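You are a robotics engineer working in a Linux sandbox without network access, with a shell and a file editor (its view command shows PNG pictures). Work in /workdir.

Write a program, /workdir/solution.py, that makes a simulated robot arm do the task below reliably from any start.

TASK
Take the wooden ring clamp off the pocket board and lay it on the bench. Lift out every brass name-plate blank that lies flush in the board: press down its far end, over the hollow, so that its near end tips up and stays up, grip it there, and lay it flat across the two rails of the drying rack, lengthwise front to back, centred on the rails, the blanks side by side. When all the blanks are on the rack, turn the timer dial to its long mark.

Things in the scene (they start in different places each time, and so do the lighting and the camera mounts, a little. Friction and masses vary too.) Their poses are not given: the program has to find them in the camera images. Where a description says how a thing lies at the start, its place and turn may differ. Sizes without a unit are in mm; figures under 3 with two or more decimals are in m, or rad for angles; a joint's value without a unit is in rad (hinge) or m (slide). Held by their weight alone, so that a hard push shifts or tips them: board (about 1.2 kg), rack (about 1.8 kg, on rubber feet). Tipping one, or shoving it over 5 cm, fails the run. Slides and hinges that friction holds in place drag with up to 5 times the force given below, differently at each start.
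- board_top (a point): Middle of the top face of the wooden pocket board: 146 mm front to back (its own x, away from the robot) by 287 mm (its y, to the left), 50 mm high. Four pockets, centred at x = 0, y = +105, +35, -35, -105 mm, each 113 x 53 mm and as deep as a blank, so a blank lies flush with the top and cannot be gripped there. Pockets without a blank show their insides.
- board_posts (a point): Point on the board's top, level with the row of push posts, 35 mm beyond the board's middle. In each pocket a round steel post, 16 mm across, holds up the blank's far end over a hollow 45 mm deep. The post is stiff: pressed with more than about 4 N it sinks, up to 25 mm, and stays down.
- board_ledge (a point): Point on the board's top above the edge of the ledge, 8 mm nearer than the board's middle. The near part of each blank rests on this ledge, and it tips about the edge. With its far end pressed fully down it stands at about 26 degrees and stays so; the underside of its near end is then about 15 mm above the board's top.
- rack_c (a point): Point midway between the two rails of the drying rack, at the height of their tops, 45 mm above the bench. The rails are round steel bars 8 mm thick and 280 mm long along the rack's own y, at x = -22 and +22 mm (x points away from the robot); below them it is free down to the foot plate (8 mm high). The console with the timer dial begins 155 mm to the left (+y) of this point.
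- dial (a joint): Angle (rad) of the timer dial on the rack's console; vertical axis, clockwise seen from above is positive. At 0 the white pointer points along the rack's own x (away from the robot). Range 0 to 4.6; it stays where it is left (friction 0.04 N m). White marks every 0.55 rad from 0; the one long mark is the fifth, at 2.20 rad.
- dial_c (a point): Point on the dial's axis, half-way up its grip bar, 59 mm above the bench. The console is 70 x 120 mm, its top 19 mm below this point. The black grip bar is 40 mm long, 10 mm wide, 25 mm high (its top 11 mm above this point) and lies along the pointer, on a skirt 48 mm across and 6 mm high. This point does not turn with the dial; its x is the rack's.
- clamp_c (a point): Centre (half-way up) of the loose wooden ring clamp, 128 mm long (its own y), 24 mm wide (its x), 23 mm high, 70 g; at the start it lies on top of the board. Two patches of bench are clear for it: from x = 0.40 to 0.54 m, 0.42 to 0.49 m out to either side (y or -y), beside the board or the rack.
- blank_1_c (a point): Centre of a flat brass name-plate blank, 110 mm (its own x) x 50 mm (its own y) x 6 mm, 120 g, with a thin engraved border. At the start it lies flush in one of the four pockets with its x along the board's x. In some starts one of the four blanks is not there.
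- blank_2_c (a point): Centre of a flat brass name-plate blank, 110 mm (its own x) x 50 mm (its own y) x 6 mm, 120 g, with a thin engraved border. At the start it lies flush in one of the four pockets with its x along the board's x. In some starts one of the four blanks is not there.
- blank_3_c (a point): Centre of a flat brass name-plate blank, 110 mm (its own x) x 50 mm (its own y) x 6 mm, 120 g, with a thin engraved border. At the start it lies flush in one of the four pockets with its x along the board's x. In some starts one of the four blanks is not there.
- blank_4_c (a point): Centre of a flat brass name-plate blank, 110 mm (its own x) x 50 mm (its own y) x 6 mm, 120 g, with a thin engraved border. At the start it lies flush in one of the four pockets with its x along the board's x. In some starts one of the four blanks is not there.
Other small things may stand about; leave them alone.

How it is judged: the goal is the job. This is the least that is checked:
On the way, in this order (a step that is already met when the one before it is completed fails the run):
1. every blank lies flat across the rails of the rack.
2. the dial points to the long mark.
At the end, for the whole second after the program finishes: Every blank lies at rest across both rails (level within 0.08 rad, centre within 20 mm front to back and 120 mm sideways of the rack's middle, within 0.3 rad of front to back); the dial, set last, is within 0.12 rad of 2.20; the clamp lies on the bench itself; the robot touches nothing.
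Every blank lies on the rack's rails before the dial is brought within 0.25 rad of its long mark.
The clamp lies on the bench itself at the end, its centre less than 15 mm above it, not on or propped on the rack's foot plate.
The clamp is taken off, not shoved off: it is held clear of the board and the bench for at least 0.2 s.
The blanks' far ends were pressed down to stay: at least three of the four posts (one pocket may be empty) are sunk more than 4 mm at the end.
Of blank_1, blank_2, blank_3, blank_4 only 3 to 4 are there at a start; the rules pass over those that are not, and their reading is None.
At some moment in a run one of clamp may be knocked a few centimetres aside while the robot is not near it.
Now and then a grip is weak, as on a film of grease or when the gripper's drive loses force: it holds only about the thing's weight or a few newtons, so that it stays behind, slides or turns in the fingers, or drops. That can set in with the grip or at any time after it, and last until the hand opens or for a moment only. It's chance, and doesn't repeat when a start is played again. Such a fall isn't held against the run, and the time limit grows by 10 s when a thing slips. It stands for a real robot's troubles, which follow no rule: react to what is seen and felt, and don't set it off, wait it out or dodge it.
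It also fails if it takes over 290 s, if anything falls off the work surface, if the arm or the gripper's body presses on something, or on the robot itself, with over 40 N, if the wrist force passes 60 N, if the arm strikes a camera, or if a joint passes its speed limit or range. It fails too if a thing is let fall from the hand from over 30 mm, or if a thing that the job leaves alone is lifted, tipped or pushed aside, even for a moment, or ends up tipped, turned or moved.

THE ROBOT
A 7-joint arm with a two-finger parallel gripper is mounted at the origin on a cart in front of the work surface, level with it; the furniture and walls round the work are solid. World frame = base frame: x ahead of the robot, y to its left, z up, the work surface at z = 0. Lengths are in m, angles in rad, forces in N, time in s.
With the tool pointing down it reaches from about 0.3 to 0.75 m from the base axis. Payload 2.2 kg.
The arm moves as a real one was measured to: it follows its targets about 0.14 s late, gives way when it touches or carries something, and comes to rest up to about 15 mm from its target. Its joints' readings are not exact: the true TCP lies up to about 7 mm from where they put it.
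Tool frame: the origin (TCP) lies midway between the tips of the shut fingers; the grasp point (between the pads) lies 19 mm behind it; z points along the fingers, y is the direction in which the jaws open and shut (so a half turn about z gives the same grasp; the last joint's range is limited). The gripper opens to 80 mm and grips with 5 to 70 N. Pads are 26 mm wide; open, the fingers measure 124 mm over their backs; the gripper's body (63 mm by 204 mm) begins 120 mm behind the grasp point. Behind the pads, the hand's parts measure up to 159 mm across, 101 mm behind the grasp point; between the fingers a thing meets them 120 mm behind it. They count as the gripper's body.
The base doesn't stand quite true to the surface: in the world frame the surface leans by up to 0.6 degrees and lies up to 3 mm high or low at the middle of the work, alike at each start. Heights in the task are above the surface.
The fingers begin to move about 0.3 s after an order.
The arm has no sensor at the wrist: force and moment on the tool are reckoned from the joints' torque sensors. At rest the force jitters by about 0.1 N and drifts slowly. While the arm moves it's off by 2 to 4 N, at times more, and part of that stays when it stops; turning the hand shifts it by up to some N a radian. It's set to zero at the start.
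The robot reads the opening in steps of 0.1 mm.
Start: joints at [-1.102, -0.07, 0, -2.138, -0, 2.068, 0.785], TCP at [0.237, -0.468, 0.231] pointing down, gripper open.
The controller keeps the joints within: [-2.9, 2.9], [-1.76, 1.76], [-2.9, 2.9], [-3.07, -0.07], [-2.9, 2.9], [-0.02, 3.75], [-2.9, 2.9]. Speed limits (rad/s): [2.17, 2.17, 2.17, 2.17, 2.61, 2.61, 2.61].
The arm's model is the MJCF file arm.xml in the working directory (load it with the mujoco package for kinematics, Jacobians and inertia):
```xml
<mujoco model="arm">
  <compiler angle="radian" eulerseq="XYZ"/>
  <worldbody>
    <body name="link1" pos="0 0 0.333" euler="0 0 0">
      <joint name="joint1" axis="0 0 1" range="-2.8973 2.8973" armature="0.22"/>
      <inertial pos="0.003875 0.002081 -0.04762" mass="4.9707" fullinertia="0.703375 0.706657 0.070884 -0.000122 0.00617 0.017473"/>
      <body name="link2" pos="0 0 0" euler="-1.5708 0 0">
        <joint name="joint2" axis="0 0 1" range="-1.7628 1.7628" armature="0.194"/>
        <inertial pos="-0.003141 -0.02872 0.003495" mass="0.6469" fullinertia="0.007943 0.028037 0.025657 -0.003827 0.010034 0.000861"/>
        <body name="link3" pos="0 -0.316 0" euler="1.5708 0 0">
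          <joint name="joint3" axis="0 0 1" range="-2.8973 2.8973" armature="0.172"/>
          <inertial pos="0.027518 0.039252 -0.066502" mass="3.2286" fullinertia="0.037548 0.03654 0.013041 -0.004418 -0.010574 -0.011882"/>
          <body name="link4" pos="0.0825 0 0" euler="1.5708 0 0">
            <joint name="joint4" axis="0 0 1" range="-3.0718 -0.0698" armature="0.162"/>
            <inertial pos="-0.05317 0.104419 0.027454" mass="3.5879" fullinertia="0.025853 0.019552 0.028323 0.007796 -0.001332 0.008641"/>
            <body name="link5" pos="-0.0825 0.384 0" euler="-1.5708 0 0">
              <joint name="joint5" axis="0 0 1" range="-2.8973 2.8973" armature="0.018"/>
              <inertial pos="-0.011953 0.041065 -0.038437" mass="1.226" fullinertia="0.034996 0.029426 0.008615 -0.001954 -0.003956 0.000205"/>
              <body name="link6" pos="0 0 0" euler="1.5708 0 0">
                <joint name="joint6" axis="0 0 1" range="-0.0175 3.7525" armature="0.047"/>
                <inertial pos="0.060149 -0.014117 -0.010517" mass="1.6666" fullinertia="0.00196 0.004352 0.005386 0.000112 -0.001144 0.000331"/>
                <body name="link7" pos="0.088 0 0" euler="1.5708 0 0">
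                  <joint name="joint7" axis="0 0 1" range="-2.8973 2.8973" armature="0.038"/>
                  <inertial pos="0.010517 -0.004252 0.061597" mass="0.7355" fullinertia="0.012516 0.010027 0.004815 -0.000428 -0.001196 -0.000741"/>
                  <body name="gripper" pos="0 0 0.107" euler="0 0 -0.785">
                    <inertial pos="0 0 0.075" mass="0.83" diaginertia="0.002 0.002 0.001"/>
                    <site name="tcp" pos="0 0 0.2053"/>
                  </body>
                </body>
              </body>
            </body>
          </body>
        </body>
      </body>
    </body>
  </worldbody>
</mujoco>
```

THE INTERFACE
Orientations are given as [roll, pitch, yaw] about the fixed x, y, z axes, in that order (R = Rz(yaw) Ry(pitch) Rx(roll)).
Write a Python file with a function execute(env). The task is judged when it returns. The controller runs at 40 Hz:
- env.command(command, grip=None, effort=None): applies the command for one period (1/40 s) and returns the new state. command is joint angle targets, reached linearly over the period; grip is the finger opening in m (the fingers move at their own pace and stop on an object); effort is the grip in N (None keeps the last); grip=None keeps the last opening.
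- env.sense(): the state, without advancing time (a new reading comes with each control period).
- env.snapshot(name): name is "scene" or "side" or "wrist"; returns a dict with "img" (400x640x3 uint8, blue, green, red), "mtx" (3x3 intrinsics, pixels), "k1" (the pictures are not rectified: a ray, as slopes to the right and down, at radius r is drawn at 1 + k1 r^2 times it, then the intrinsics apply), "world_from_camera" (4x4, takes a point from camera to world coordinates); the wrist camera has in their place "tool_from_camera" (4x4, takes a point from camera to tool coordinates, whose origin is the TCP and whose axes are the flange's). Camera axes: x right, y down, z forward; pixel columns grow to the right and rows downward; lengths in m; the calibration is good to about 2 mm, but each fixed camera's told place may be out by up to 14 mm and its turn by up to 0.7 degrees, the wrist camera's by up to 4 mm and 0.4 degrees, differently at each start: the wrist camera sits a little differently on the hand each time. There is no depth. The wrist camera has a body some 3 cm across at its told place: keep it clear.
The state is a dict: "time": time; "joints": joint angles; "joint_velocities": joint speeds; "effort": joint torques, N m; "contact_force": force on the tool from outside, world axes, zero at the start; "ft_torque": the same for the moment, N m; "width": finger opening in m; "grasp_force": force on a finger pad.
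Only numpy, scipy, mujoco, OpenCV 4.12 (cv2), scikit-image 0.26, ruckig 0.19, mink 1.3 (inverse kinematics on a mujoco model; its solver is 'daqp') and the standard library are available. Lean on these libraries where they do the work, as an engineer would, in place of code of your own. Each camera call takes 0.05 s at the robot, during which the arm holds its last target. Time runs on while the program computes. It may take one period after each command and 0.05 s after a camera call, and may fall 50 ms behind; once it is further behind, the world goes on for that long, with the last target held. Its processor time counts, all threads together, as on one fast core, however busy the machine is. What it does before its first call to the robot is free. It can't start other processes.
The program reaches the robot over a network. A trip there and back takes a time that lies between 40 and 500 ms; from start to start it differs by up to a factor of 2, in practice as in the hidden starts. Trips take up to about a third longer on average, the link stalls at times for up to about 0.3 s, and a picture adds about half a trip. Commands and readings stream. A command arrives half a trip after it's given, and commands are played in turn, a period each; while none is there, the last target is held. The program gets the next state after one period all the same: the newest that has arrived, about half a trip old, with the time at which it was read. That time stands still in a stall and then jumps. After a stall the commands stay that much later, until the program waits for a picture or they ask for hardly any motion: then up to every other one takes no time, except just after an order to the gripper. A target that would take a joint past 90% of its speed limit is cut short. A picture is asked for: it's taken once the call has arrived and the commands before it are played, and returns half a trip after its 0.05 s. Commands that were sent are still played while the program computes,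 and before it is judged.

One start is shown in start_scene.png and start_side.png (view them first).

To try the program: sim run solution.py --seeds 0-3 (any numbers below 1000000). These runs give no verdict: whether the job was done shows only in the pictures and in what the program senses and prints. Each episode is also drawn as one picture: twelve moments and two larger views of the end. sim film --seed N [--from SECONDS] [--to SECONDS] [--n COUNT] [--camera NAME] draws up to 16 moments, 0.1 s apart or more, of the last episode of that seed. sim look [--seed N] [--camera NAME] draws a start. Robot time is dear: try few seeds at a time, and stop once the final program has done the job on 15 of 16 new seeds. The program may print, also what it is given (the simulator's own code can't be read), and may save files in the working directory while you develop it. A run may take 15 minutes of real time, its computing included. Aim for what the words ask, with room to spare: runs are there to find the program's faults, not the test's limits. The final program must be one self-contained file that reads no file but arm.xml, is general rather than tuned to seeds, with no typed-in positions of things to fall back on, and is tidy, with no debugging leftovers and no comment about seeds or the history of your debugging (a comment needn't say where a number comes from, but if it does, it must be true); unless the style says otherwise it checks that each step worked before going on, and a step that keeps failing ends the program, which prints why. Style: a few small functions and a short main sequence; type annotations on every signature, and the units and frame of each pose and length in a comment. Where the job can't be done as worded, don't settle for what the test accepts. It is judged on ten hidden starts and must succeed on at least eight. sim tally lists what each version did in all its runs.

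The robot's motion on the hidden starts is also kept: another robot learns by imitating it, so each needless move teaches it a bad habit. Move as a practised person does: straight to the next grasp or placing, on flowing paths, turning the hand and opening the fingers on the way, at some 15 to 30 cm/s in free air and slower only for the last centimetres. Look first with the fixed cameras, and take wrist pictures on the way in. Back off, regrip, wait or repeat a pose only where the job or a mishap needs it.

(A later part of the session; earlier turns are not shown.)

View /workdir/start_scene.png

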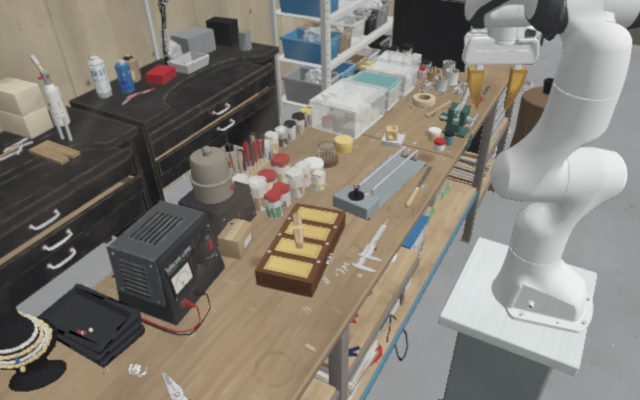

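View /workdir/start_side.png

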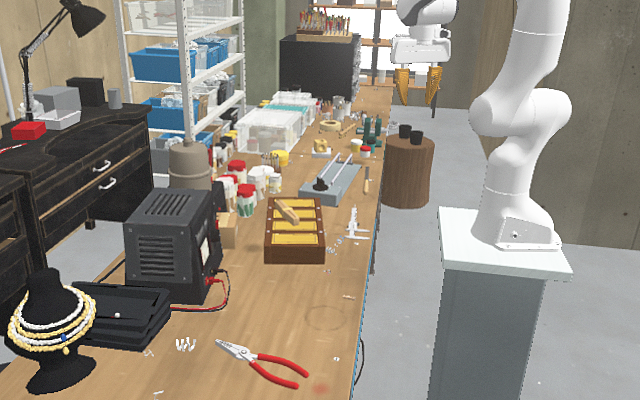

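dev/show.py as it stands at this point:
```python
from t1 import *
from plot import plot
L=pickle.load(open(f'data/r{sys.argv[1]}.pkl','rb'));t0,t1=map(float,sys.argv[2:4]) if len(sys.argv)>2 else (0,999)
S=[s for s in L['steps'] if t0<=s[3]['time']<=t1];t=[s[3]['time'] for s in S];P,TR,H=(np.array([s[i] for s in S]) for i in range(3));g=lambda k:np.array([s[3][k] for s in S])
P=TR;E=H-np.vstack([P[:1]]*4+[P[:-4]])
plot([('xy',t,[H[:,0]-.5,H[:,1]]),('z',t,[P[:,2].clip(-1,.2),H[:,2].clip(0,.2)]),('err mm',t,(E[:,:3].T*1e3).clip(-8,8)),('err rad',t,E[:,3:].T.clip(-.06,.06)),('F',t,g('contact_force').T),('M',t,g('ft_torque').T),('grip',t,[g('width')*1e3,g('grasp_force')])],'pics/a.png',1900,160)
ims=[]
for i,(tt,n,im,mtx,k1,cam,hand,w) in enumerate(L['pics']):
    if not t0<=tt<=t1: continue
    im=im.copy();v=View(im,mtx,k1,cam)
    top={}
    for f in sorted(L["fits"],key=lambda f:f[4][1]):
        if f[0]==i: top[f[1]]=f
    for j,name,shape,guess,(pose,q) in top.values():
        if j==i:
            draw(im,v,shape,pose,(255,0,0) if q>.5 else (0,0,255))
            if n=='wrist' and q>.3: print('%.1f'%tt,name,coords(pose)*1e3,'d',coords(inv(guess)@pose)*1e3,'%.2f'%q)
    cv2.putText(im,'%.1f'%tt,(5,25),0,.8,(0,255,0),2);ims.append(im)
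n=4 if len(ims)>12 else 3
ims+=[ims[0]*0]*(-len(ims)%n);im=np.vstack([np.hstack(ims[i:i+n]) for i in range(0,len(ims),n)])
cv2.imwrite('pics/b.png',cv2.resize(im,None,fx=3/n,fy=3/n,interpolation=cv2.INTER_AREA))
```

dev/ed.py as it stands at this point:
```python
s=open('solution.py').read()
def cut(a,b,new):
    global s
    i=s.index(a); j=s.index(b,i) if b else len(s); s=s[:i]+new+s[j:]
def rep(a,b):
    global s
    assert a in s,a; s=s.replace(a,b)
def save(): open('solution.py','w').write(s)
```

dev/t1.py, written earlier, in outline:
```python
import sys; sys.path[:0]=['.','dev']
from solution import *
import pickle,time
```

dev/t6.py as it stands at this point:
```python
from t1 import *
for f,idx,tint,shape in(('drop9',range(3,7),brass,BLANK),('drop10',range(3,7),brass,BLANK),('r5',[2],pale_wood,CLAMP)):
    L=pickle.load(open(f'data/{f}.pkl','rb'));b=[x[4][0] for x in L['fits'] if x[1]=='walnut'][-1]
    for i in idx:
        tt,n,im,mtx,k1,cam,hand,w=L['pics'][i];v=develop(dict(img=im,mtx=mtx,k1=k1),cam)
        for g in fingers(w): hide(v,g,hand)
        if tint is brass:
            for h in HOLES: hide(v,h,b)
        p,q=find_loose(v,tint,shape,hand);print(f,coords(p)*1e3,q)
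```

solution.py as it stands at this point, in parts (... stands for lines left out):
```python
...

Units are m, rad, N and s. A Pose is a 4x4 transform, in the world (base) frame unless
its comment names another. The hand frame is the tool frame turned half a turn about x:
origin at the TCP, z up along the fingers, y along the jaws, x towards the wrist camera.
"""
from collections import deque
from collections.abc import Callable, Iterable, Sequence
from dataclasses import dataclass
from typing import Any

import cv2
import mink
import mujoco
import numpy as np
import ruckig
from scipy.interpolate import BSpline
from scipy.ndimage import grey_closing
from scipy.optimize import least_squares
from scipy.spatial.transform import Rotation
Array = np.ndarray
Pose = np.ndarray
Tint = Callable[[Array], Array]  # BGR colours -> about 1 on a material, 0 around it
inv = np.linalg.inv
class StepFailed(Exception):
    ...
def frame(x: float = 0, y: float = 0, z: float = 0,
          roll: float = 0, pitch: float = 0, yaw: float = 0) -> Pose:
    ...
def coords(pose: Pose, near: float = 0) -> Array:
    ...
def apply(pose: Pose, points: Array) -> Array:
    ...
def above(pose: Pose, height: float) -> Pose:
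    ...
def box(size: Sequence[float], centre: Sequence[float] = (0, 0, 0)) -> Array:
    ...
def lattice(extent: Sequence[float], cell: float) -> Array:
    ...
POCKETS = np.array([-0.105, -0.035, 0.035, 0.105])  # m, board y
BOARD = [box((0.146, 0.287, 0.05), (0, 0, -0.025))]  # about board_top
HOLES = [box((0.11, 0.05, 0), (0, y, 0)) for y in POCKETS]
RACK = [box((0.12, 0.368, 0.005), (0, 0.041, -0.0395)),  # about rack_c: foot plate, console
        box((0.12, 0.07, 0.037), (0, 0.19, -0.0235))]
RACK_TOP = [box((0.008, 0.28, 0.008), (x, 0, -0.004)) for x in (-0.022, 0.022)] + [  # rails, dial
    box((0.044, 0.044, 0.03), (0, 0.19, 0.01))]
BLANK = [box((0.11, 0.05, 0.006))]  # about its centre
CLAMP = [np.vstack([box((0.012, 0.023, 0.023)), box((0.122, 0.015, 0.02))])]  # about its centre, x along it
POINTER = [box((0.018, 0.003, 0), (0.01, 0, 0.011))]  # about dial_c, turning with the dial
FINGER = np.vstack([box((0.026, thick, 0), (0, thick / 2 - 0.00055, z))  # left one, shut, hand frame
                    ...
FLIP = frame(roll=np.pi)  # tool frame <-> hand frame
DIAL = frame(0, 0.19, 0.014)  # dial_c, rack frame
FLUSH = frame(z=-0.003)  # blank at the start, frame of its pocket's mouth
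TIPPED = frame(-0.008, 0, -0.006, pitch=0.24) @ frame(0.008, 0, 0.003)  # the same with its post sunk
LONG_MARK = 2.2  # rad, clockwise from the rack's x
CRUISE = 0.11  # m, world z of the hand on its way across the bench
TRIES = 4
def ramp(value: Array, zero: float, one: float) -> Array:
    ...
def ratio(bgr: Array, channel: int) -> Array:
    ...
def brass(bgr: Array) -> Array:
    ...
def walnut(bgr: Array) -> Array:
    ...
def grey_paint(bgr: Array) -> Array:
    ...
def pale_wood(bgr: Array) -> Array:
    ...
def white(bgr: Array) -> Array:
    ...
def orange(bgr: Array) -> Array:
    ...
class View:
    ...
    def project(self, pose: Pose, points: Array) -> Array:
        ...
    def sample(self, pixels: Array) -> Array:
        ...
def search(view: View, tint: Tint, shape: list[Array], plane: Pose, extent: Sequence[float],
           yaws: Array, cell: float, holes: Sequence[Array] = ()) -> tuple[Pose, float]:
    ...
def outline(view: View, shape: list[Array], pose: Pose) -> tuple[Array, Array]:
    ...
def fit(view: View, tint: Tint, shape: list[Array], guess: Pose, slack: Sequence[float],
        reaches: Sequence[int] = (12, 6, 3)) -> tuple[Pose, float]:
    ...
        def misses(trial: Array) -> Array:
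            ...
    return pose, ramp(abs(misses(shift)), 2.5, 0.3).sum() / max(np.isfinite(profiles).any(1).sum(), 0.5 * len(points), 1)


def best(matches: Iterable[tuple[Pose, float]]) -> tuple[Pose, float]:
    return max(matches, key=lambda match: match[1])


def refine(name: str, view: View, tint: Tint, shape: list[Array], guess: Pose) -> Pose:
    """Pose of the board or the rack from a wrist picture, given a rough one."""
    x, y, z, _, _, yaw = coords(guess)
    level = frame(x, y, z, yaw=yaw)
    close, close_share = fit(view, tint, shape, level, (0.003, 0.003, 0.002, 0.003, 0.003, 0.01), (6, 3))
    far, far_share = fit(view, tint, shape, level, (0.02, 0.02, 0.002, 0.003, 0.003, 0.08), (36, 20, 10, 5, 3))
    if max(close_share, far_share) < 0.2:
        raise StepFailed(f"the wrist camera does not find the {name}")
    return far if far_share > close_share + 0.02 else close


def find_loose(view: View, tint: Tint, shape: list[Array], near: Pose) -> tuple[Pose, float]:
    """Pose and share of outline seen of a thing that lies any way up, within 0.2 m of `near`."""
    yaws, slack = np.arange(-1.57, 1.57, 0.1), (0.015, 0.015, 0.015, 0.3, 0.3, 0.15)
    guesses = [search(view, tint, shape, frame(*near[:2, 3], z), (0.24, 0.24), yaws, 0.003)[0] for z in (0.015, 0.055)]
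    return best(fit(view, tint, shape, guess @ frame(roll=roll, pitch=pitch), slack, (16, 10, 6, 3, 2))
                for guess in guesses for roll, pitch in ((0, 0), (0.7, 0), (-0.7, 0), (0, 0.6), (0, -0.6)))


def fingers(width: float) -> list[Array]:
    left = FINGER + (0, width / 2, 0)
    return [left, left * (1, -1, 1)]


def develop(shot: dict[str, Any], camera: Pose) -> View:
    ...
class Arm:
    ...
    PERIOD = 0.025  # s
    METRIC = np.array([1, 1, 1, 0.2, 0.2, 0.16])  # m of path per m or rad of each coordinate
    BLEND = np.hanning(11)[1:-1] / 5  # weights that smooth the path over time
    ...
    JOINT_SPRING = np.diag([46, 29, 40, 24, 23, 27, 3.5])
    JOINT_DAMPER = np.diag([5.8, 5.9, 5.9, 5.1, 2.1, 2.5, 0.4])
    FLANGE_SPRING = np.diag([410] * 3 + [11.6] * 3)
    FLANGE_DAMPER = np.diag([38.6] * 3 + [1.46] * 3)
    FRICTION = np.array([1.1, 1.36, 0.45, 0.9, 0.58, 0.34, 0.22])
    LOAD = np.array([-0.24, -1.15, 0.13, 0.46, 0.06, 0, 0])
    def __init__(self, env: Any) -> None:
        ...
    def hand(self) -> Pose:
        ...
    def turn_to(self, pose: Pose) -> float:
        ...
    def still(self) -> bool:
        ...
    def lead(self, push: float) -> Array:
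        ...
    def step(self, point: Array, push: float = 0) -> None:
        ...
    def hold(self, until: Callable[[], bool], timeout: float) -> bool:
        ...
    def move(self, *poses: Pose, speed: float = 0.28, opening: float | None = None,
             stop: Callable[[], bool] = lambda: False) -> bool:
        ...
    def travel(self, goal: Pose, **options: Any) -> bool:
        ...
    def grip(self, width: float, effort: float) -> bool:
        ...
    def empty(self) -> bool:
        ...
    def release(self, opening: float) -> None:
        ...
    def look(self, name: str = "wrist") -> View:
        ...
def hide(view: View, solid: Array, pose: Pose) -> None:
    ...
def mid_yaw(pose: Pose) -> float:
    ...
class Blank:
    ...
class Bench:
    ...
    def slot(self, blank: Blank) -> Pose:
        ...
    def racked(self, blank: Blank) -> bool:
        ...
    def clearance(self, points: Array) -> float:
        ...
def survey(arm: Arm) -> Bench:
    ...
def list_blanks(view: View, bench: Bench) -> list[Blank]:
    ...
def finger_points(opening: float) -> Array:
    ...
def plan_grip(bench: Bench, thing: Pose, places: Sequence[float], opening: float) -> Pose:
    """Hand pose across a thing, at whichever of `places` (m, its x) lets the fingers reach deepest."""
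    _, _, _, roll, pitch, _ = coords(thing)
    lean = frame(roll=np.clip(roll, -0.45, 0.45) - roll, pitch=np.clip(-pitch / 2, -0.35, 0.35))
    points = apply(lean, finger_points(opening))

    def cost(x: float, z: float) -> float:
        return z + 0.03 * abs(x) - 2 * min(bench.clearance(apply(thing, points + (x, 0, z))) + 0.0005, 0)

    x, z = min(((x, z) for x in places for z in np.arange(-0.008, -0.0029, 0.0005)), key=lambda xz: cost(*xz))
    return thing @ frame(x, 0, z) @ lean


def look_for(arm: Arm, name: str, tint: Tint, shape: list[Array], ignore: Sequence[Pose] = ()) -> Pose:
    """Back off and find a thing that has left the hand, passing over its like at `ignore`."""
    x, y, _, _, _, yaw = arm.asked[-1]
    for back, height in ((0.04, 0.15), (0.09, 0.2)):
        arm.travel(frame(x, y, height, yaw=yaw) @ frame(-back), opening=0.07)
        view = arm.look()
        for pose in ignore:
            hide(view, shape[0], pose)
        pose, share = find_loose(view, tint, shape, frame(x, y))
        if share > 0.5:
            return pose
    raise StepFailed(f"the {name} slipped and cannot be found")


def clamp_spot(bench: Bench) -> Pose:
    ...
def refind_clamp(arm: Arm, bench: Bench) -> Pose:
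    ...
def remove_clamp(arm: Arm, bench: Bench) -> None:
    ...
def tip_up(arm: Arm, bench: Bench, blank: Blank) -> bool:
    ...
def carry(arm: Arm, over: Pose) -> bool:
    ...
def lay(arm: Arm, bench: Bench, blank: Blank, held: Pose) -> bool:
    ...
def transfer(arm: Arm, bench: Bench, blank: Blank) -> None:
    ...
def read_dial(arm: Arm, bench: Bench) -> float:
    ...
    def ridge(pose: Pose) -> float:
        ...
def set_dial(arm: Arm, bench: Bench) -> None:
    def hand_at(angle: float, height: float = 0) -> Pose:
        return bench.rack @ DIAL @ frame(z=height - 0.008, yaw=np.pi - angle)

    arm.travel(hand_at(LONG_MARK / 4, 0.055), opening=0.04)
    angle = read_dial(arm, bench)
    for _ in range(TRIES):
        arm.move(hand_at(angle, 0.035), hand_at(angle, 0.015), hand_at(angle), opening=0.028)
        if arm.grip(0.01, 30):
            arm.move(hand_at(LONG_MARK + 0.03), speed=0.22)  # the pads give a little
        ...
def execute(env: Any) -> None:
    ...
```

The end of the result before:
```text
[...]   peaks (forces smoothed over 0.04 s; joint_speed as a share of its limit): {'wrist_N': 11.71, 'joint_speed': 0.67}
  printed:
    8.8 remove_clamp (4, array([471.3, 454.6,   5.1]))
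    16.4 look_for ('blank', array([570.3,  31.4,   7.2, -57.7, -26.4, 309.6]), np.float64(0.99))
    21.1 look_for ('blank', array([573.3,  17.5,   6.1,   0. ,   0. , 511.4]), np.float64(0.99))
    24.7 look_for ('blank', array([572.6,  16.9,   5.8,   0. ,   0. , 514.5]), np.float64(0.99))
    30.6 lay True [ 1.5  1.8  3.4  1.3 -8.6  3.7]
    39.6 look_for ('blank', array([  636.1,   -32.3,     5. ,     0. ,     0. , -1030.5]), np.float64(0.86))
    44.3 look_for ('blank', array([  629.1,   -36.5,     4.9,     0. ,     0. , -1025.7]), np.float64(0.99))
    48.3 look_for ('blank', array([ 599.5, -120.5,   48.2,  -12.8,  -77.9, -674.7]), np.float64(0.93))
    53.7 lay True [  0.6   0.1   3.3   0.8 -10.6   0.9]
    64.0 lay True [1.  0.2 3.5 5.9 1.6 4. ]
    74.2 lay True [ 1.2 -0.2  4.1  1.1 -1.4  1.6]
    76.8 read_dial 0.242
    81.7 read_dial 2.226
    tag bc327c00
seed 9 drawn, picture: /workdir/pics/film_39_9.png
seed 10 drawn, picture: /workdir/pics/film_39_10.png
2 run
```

```bash
cd /workdir; cp data/r9.pkl data/d9.pkl; cp data/r10.pkl data/d10.pkl; python dev/show.py 9 15 90 | grep grey; cp pics/b.png pics/c.png; python dev/show.py 10 15 50 | grep -v brass; python - <<'E'
import pickle,numpy as np
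np.set_printoptions(precision=1,suppress=True)
L=pickle.load(open('data/r10.pkl','rb'))
for a,b in((17.6,19.6),(22.2,23.6),(25.9,27.2),(40.8,43)):
    for s in [s for s in L['steps'] if a<s[3]['time']<b][::5]: print(round(s[3]['time'],2),s[1][:3]*1e3,s[2][:3]*1e3,s[3]['contact_force'],round(s[3]['width']*1e3,1),round(s[3]['grasp_force'],1))
    print()
E
```

View /workdir/pics/c.png

View /workdir/pics/b.png

```text
24.2 grey_paint [553.8 262.7  45.6  -1.   -0.2  95.4] d [ 9.8 -9.4  0.8 -1.  -0.2 -4.5] 0.61
54.9 grey_paint [553.6 263.5  45.3  -2.9  -2.9  96.1] d [-0.1  0.8 -0.3 -2.9 -2.9  0.7] 0.59
65.7 grey_paint [555.  263.9  44.7   0.2  -5.5  97.3] d [ 1.4  0.2 -0.6  0.2 -5.5  1.2] 0.42
75.8 grey_paint [556.2 266.   56.    6.3  -2.4  93.8] d [ 1.4  2.  11.3  6.3 -2.4 -3.5] 0.30
81.5 grey_paint [555.4 264.7  55.   -0.2  -1.   95.9] d [-1.  -1.2 -1.  -0.2 -1.   2. ] 0.48
87.1 grey_paint [554.5 264.4  45.8  -5.4  -2.3  96.4] d [-0.9 -0.2 -9.2 -5.4 -2.3  0.6] 0.58
29.2 grey_paint [ 530.3 -266.    43.9   -3.5    1.4   75.3] d [  6.8 -13.2  -1.   -3.5   1.4  -0.8] 0.60
33.9 walnut [527.  224.   52.   -0.9  -6.4 249.5] d [ 0.   1.4  0.9 -0.9 -6.4 -2.5] 0.86
17.62 [528.7  19.6  31.4] [528.3  20.7  48.2] [ 1.6 -2.5 -1.4] 64.0 0.0
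17.75 [529.2  18.8  14.2] [529.2  19.8  26. ] [ 0.7 -2.8 -1.5] 64.0 0.0
17.88 [529.5  18.3   4.1] [532.5  16.3  15.7] [ 1.  -3.2  0.8] 63.9 0.0
18.0 [529.6  18.1   0.7] [533.3  14.8   9.6] [ 0.8 -5.7  3.5] 63.9 2.2
18.12 [529.6  18.1   0.5] [533.7  14.1   8. ] [ 0.2 -4.8  3.1] 63.9 2.2
18.25 [529.6  18.1   0.5] [533.7  14.1   8. ] [ 0.4 -4.4  3. ] 63.9 1.9
18.38 [529.6  18.1   0.5] [533.3  14.6   7.4] [ 0.4 -2.4  1. ] 57.0 0.1
18.5 [529.6  18.1   0.5] [532.7  15.8   6.5] [-0.5 -1.6  2.6] 45.0 2.5
18.62 [529.6  18.1   0.5] [532.6  16.9   6.4] [-0.8 -2.   3.4] 34.3 4.6
18.75 [529.6  18.1   0.5] [532.6  17.4   6.4] [-0.9 -2.3  3.9] 32.2 5.0
18.88 [529.6  18.1   0.5] [532.7  17.4   6.5] [-0.9 -2.5  4.3] 32.1 5.1
19.0 [529.6  18.1   0.5] [532.7  17.4   6.5] [-1.2 -2.5  4.1] 32.1 5.0
19.12 [529.6  18.1   0.5] [532.7  17.4   6.5] [-1.  -2.3  4.1] 32.1 5.0
19.24 [529.6  18.1   0.5] [532.7  17.4   6.5] [-1.4 -2.4  4.3] 32.1 5.0
19.38 [529.6  18.1   0.5] [532.7  17.4   6.5] [-1.1 -2.4  4. ] 32.1 5.0
19.5 [529.6  18.1   0.5] [532.6  17.6   6.4] [-0.6 -2.4  3.7] 39.0 2.0

22.22 [573.3  17.5  21.2] [573.5  17.9  35.2] [ 1.2 -2.4 -0.4] 64.0 0.0
22.34 [573.3  17.5   7.5] [573.8  17.9  16.4] [ 1.4 -2.2 -0.1] 64.0 0.0
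22.47 [573.3  17.5   0.8] [573.6  17.9   4.7] [ 1.2 -2.7  0.1] 64.0 0.0
22.59 [573.3  17.5  -0.4] [574.4  18.    2.7] [-0.9 -2.9  3.4] 63.9 1.5
22.72 [573.3  17.5  -0.4] [574.5  17.9   2.8] [-1.1 -2.6  2.8] 64.0 1.4
22.84 [573.3  17.5  -0.4] [574.5  17.8   2.8] [ 0.8 -4.   1.7] 61.2 1.1
22.97 [573.3  17.5  -0.4] [574.6  17.5   2.8] [ 0.3 -3.5  2.1] 49.9 1.0
23.09 [573.3  17.5  -0.3] [574.5  17.4   2.8] [ 0.4 -3.3  2. ] 47.3 30.3
23.22 [573.3  17.5   2.7] [574.6  17.4   3. ] [ 0.2 -2.9 -0.3] 47.3 30.2
23.33 [573.3  17.5  15.4] [574.1  17.4   5.7] [ 0.2 -3.6 -2. ] 47.3 30.0
23.47 [573.3  17.5  39.1] [573.5  17.4  19.3] [ 0.8 -3.3 -2.1] 51.3 0.0
23.58 [573.   15.3  71. ] [573.9  17.5  43.8] [ 1.  -1.7 -0.5] 52.8 0.0

25.93 [572.6  16.9  17.9] [573.2  17.6  30.9] [ 0.9 -3.2 -0.4] 64.0 0.0
26.05 [572.6  16.9   5.7] [573.3  17.6  13.6] [ 0.1 -2.  -1.7] 64.0 0.0
26.18 [572.6  16.9   0.4] [573.1  17.5   3.5] [ 1.8 -2.7 -0.4] 64.0 0.0
26.3 [572.6  16.9  -0.2] [573.9  17.6   2.8] [ 0.9 -2.7  2.7] 63.9 1.5
26.43 [572.6  16.9  -0.2] [573.9  17.6   2.7] [ 0.5 -2.7  2.5] 64.0 1.5
26.55 [572.6  16.9  -0.2] [574.   17.2   2.8] [ 3.3 -3.5  2. ] 59.3 1.1
26.67 [572.6  16.9  -0.2] [574.   16.8   2.8] [ 3.2 -3.6  1. ] 48.4 7.4
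26.8 [572.6  16.9  -0. ] [574.   16.8   2.8] [ 2.2 -3.1  0.8] 47.3 30.3
26.92 [572.6  16.9   4.6] [574.1  16.8   3.1] [ 1.9 -3.6 -1.6] 47.3 30.1
27.05 [572.6  16.9  19.4] [573.3  16.8   7.9] [-0.4 -2.  -2.6] 47.3 30.0
27.18 [572.6  16.9  45.2] [572.8  16.8  23.5] [ 1.5 -1.4 -3.1] 47.3 30.0

40.82 [ 558.1 -115.8  100.9] [ 544.6 -129.   105.7] [-0.4 -1.4  0.1] 64.0 0.0
40.94 [577.3 -95.3  94.2] [ 564.  -108.6   99.2] [-0.6 -0.6 -1.1] 64.0 0.0
41.07 [596.3 -74.9  87. ] [583.1 -88.2  92.2] [-0.4 -1.8  0.9] 64.0 0.0
41.18 [615.2 -54.7  78.5] [600.9 -69.3  85.1] [-1.3 -0.9  0.3] 64.0 0.0
41.32 [631.8 -36.9  65.9] [620.9 -47.9  75.5] [-0.7 -1.6  0.5] 64.0 0.0
41.44 [636.1 -32.3  42.6] [634.3 -33.3  59.5] [1.5 1.7 1.6] 64.0 0.0
41.57 [636.1 -32.3  22. ] [636.3 -31.6  35.6] [-0.8 -0.7  0.2] 64.0 0.0
41.69 [636.1 -32.3   8.3] [635.2 -32.8  17.9] [-6.2 -4.9  6.1] 63.9 4.8
41.81 [636.1 -32.3   1.7] [634.  -35.4  11.8] [-5.5 -3.1  4.7] 63.9 4.5
41.94 [636.1 -32.3   0.5] [633.4 -35.7  10.4] [-6.6 -3.   5.9] 63.9 5.1
42.07 [636.1 -32.3   0.5] [633.3 -35.8  10.3] [-5.7 -3.5  6.1] 63.9 4.9
42.19 [636.1 -32.3   0.5] [633.2 -35.7  10.1] [-1.  -0.8 -0. ] 61.2 0.7
42.32 [636.1 -32.3   0.5] [634.4 -34.2   8.1] [ 0.9 -1.5  0.7] 49.9 0.3
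42.44 [636.1 -32.3   0.6] [634.8 -33.8   7.6] [-1.6 -1.9  3.7] 45.6 31.3
42.57 [636.1 -32.3   3.7] [635.  -33.8   7.8] [-1.4 -1.   1.9] 45.5 31.2
42.69 [636.1 -32.3  14.8] [636.8 -33.2  12.4] [-1.9 -0.6 -1.1] 34.5 0.0
42.81 [635.8 -32.6  16.6] [636.6 -33.   19.1] [ 0.3 -0.   1.4] 32.2 0.0
42.93 [634.9 -33.5   9.8] [635.3 -33.   14.7] [-0.7 -0.9  1.5] 32.0 0.0
```

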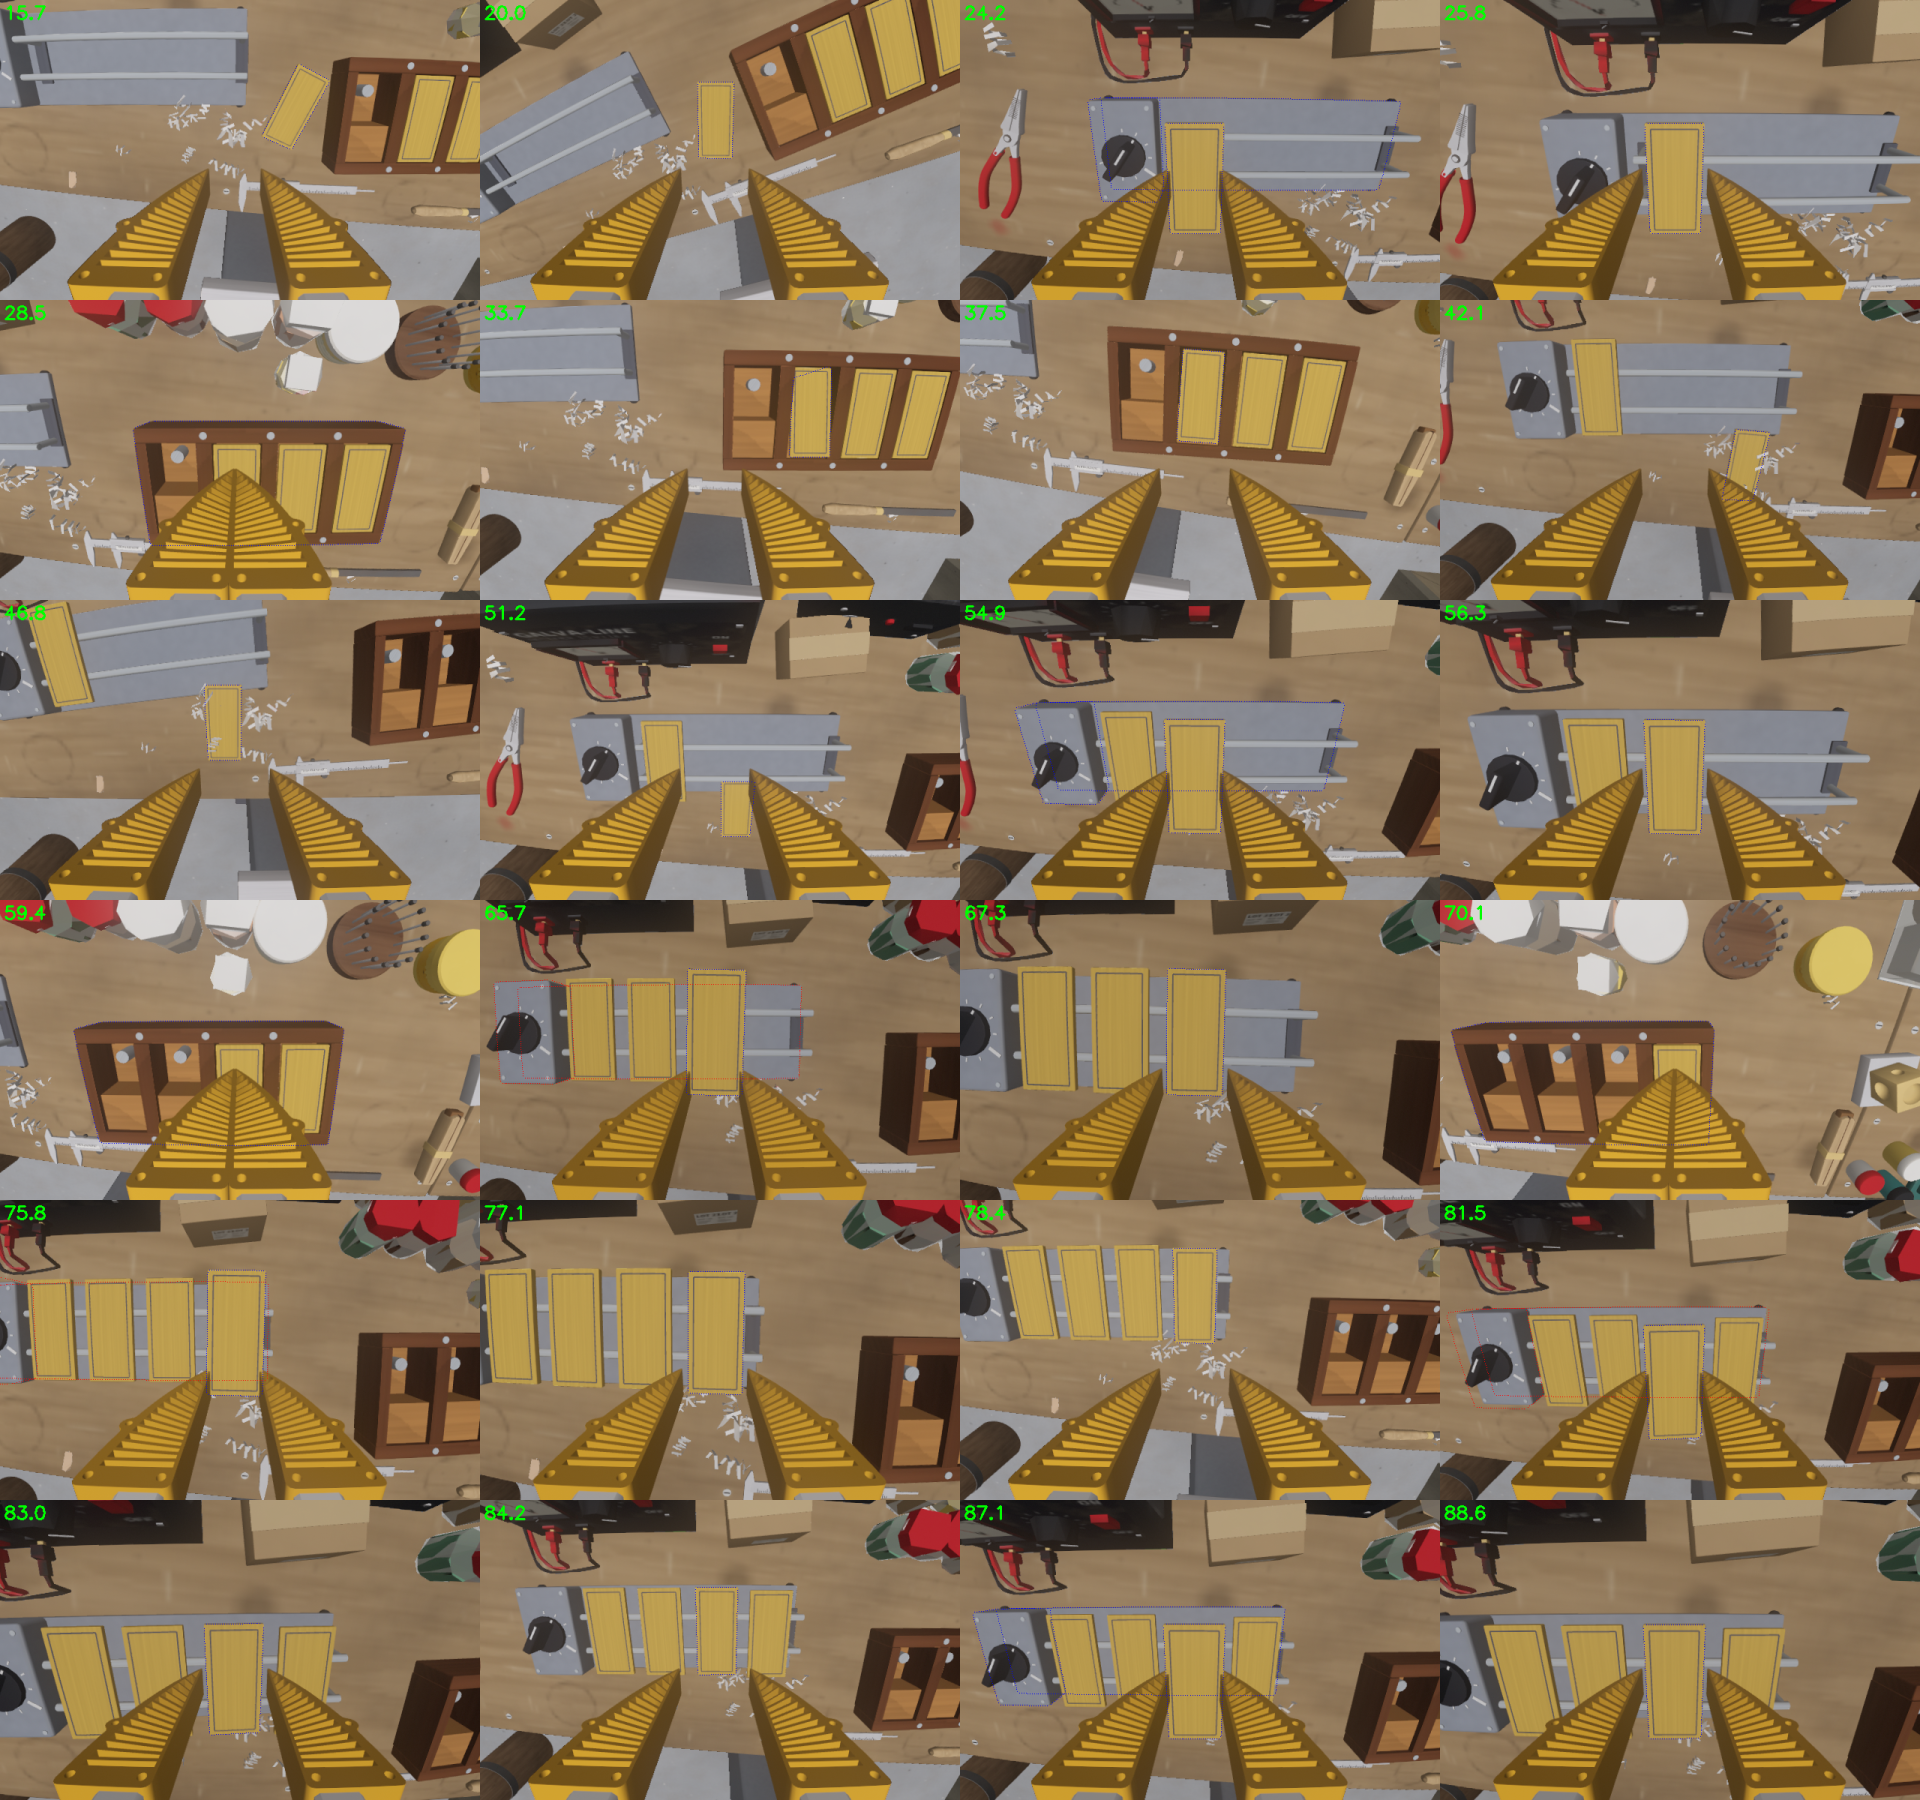

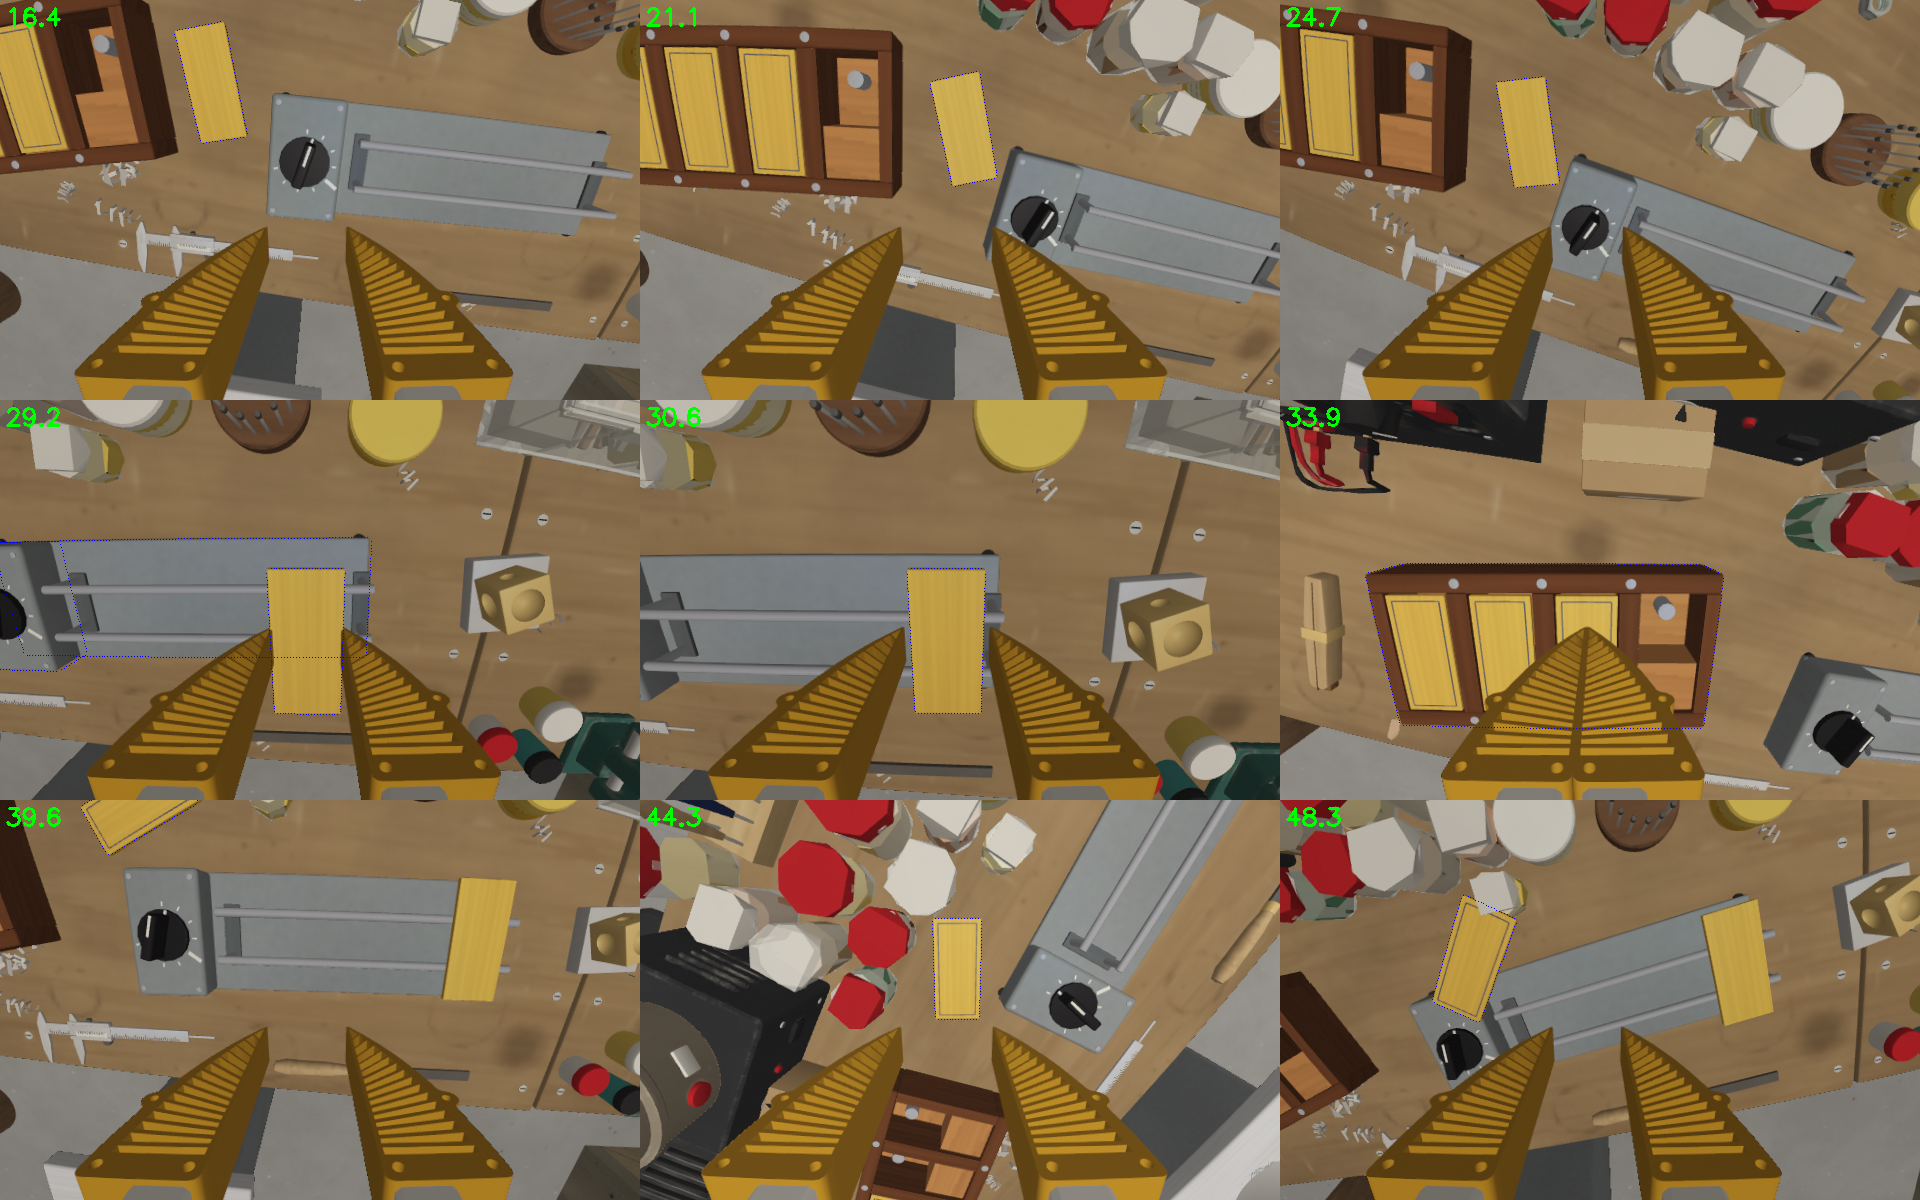

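```bash
cd /workdir; PYTHONPATH=dev python - <<'E'
from ed import *
cut('def refine(','def fingers','''def refine(name: str, view: View, tint: Tint, shape: list[Array], guess: Pose, rough: bool) -> Pose:
    """Pose of the board or the rack from a wrist picture; a `rough` guess may be centimetres out."""
    pose, share = fit(view, tint, shape, level(guess), (0.003, 0.003, 0.001, 0.003, 0.003, 0.01), (6, 3))
    if rough or share < 0.3:
        pose, share = best([(pose, share - 0.02), fit(view, tint, shape, level(guess),
                                                      (0.02, 0.02, 0.002, 0.003, 0.003, 0.08), (36, 20, 10, 5, 3))])
    if share < 0.3:
        raise StepFailed(f"the wrist camera does not find the {name}")
    return pose


def find_loose(view: View, tint: Tint, shape: list[Array], near: Pose) -> tuple[Pose, float]:
    """Pose and share of outline seen of a thing that lies any way up, within 0.2 m of `near`."""
    yaws, reaches = np.arange(-1.57, 1.57, 0.1), (16, 10, 6, 3, 2)
    matches = [search(view, tint, shape, frame(*near[:2, 3], z), (0.26, 0.26), yaws, 0.003)[0] for z in (0.015, 0.055)]
    flat, flat_share = best(fit(view, tint, shape, match, (0.015, 0.015, 0.015, 0, 0, 0.15), reaches) for match in matches)
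    pose, share = best(fit(view, tint, shape, flat @ frame(roll=roll, pitch=pitch), (0.015, 0.015, 0.015, 0.3, 0.3, 0.15), reaches)
                       for roll, pitch in ((0.7, 0), (-0.7, 0), (0, 0.25), (0, -0.25), (0, 0.7), (0, -0.7)))
    return (flat, flat_share) if flat_share > share - 0.06 else (pose, share)


''')
rep("walnut, BOARD, self.board)","walnut, BOARD, self.board, rough=not self.blanks)")
rep('''        seen = refine("rack", view, grey_paint, RACK, self.rack)
        for blank in filter(self.racked, self.blanks):
''','''        laid, bare = list(filter(self.racked, self.blanks)), replace(view, img=view.img.copy())
        bare.img[cv2.dilate(brass(view.img), np.ones((3, 3))) > 0.6] = np.nan
        seen = refine("rack", bare, grey_paint, RACK, self.rack, rough=not laid)
        for blank in laid:
''')
rep("import dataclass","import dataclass, replace");rep("from dataclasses","from contextlib import suppress\nfrom dataclasses")
rep('''        for pose in ignore:''','''        for see in (bench.see_board, bench.see_rack):
            with suppress(StepFailed):  # either may be out of view
                see(view)
        for pose in ignore:''')
rep("finger_points(opening))\n    options","finger_points(opening + 0.004))\n    options")
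cut("    options = [(x","    return thing @ frame(x",'''
    def overlap(x: float, z: float) -> float:
        return max(-0.0005 - bench.clearance(apply(thing, points + (x, 0, z))), 0)

    def cost(x: float, z: float) -> float:  # deep, central, and not far out among the things at the back
        return z + 2 * overlap(x, z) + 0.03 * abs(x) + 0.15 * max(thing[0] @ (x, 0, z, 1) - 0.59, 0)

    x, z = min(product(places, np.arange(-0.008, -0.0029, 0.0005)), key=lambda option: cost(*option))
''')
rep("overlap < 0.002","overlap(x, z) < 0.002");rep("from typing","from itertools import product\nfrom typing")
rep("        if barely_lifted():","        if barely_lifted() and not arm.empty():");rep("LONG_MARK + 0.03","LONG_MARK + 0.02")
save()
E
cat > dev/t6.py <<'E'
from t1 import *
import solution
_f=solution.fit;log=[]
def ff(*a): r=_f(*a);log.append(r);return r
solution.fit=ff
for f in('drop9','drop10','d9','d10','r5','r4','r7'):
    L=pickle.load(open(f'data/{f}.pkl','rb'));rack=None
    for i,(tt,n,im,mtx,k1,cam,hand,w) in enumerate(L['pics']):
        F=[x for x in L['fits'] if x[0]==i];v=develop(dict(img=im,mtx=mtx,k1=k1),cam);log.clear()
        if i==0: B=Bench(max([x[4] for x in F if x[1]=='walnut'],key=lambda r:r[1])[0],F[-1][4][0],[]);continue
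        for g in fingers(w): hide(v,g,hand)
        if F[0][1]=='grey_paint':
            try: B.see_rack(v)
            except StepFailed: print('FAIL')
            print(f,'%.1f rack'%tt,coords(B.rack)*1e3,[round(float(r[1]),2) for r in log]);B.blanks=[Blank(B.rack@frame(z=.003),0)]
        if len(F)>=10:
            old=max([x[4] for x in F],key=lambda r:r[1])[0];tint,shape=getattr(solution,F[0][1]),F[0][2]
            m=np.zeros(im.shape[:2],'u1');cv2.fillConvexPoly(m,cv2.convexHull(np.int32(v.project(level(old),box((.2,.085,.01))))),1);v.img[m==0]=np.nan
            p,q=find_loose(v,tint,shape,hand);print(f,'%.1f'%tt,coords(p)*1e3,[round(float(r[1]),2) for r in log])
E
python dev/t6.py
```

```text
drop9 16.3 [512.6  42.9   4.8 104.3 -10.3  68. ] [0.86, 0.86, 0.96, 0.87, 0.96, 0.97, 0.96, 0.96]
drop9 21.1 [512.9  43.7   5.4   0.    0.   82. ] [0.96, 0.96, 0.96, 0.96, 0.96, 0.96, 0.97, 0.95]
drop9 25.8 [514.1  26.1   5.    0.    0.   73.4] [0.93, 0.94, 0.96, 0.94, 0.97, 0.98, 0.96, 0.97]
drop9 30.4 [514.8  14.7   4.9   0.    0.   61. ] [0.98, 0.98, 0.96, 0.94, 0.98, 0.96, 0.97, 0.93]
drop10 17.6 [562.8  54.7   5.7 -73.8 -55.4 239.2] [0.82, 0.83, 0.85, 0.98, 0.98, 0.99, 0.97, 0.99]
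drop10 22.5 [563.   58.3   7.1   0.    0.  307.7] [0.95, 0.95, 0.99, 0.98, 0.99, 1.0, 0.82, 0.97]
drop10 27.0 [560.9  59.6   8.5   0.    0.  252.3] [1.0, 0.98, 0.97, 0.98, 0.99, 0.98, 0.98, 0.98]
drop10 31.6 [560.9  61.3   7.9   0.    0.  254.5] [0.98, 0.98, 0.97, 0.96, 0.97, 0.99, 0.97, 0.98]
d9 15.7 [ 511.    45.9    4.1   78.9  -21.1 -329.5] [0.87, 0.87, 0.97, 0.87, 0.98, 0.97, 0.97, 0.97]
d9 20.0 [ 502.8   50.1    3.6    0.     0.  -335.2] [0.97, 0.96, 0.94, 0.96, 0.96, 0.97, 0.96, 0.95]
d9 24.2 rack [553.8 262.8  45.5  -1.3  -0.6  95.5] [0.04, 0.65]
d9 33.7 [ 521.5 -111.9   44.1   84.8  222.1  108.6] [0.63, 0.63, 0.78, 0.77, 0.78, 0.78, 0.8, 0.79]
d9 37.5 [ 523.3 -114.    46.7   -5.3  245.5  100.3] [0.84, 0.84, 0.96, 0.95, 0.96, 0.96, 0.96, 0.96]
d9 42.1 [452.1 154.4  -1.4   0.    0.  -24.4] [0.89, 0.84, 0.91, 0.89, 0.91, 0.81, 0.91, 0.77]
d9 46.8 [457.3 179.    5.8 -17.1 -97.7 -13.2] [0.84, 0.83, 0.93, 0.93, 0.93, 0.92, 0.92, 0.62]
d9 51.2 [ 456.3  256.3    3.7   11.5 -152.7   99.6] [0.72, 0.64, 0.9, 0.88, 0.89, 0.9, 0.78, 0.71]
d9 54.9 rack [553.7 263.5  45.4  -2.8  -2.9  96.2] [0.63]
d9 65.7 rack [554.7 264.5  45.5  -4.4  -4.3  96.1] [0.5]
FAIL
d9 75.8 rack [554.7 264.5  45.5  -4.4  -4.3  96.1] [0.27, 0.27]
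d9 78.4 [563.5 166.   49.3   0.    0.  100.1] [0.91, 0.92, 0.91, 0.94, 0.93, 0.95, 0.94, 0.94]
d9 81.5 rack [554.5 263.5  45.4  -1.6  -2.3  95.8] [0.68]
d9 84.2 [559.7 231.   48.4   0.    0.   94.9] [0.98, 0.98, 0.98, 0.97, 0.98, 0.98, 0.98, 0.97]
d9 87.1 rack [554.5 263.5  45.5  -1.7  -2.6  95.9] [0.69]
d9 91.3 rack [555.5 262.1  45.5   0.1  -0.9  94.1] [0.77]
d9 95.8 rack [554.3 261.6  45.6  -0.8  -1.5  98.7] [0.74]
d10 16.4 [570.5  31.6   6.7 -55.5 -20.1 311.4] [0.88, 0.89, 0.86, 0.99, 0.99, 0.99, 0.98, 0.99]
d10 21.1 [573.4  17.6   8.4   0.    0.  511.7] [0.99, 0.99, 0.96, 0.98, 0.99, 0.99, 0.96, 0.99]
d10 24.7 [572.8  16.7   6.9   0.    0.  514.7] [0.98, 0.97, 0.97, 0.99, 0.99, 0.99, 0.99, 0.98]
d10 29.2 rack [ 530.3 -266.    43.9   -3.5    1.4   75.3] [0.59, 0.64]
d10 39.6 [  639.1   -27.2    -3.5     0.      0.  -1021.7] [0.91, 0.08, 0.85, 0.9, 0.89, 0.83, 0.84, 0.51]
d10 44.3 [  629.3   -37.      8.1     0.      0.  -1026.2] [0.97, 0.95, 0.98, 0.98, 0.99, 0.99, 0.99, 0.99]
d10 48.3 [ 599.5 -120.4   48.    -9.   -82.3 -676.8] [0.81, 0.8, 0.91, 0.91, 0.92, 0.92, 0.92, 0.91]
d10 52.3 rack [ 529.5 -262.9   43.6   -2.7   -2.    75.1] [0.61]
d10 62.6 rack [ 530.6 -264.4   43.7   -2.5   -2.9   77.8] [0.51]
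d10 72.9 rack [ 530.5 -264.8   43.7   -3.    -1.6   77.3] [0.46]
d10 76.8 rack [ 533.4 -265.8   43.9   -1.    -0.7   74.9] [0.78]
d10 81.7 rack [ 530.4 -266.3   43.5   -0.9    0.3   75.9] [0.77]
r5 6.5 [  561.   -219.6    65.5     0.      0.  -1305.9] [0.83, 0.83, 0.86, 0.86, 0.89, 0.85, 0.77, 0.85]
r5 19.4 rack [ 525.6  196.3   44.8   -0.    -1.3 -115.8] [0.52, 0.52]
r5 30.2 rack [ 526.2  197.2   45.1   -2.8   -3.6 -116.1] [0.5]
r5 42.2 rack [ 526.9  197.2   46.8    0.5   -2.3 -116.8] [0.49]
r5 46.4 rack [ 526.5  194.3   46.5   -1.1   -0.6 -117.3] [0.74]
r5 51.6 rack [ 524.8  194.4   46.4   -0.8   -2.4 -115.6] [0.69]
r4 18.0 rack [ 504.8 -321.    46.8   -1.9   -0.4  -84.1] [0.59, 0.62]
r4 28.2 rack [ 504.4 -323.7   47.    -5.3   -3.4  -82.9] [0.51]
r4 38.7 rack [ 504.7 -322.4   46.2   -4.9   -2.6  -81.5] [0.48]
r4 49.7 rack [ 504.6 -321.9   45.3   -3.8   -1.5  -81.7] [0.4]
r4 53.8 rack [ 506.9 -322.7   45.4    0.3   -0.8  -84.8] [0.78]
r4 58.4 rack [ 505.1 -323.1   45.4   -0.8   -1.7  -81.8] [0.7]
r7 16.6 rack [548.6 171.2  44.6  -0.2  -3.   73. ] [0.02, 0.58]
r7 26.6 rack [549.1 172.2  44.8  -4.2  -2.8  73.6] [0.52]
r7 36.3 rack [549.4 172.6  45.2  -6.   -2.5  73.3] [0.54]
FAIL
r7 46.9 rack [549.4 172.6  45.2  -6.   -2.5  73.3] [0.24, 0.24]
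r7 51.2 rack [551.5 170.4  45.4  -0.4  -0.7  71.5] [0.74]
r7 56.1 rack [549.5 169.4  45.3  -0.9  -1.2  75.4] [0.74]
```

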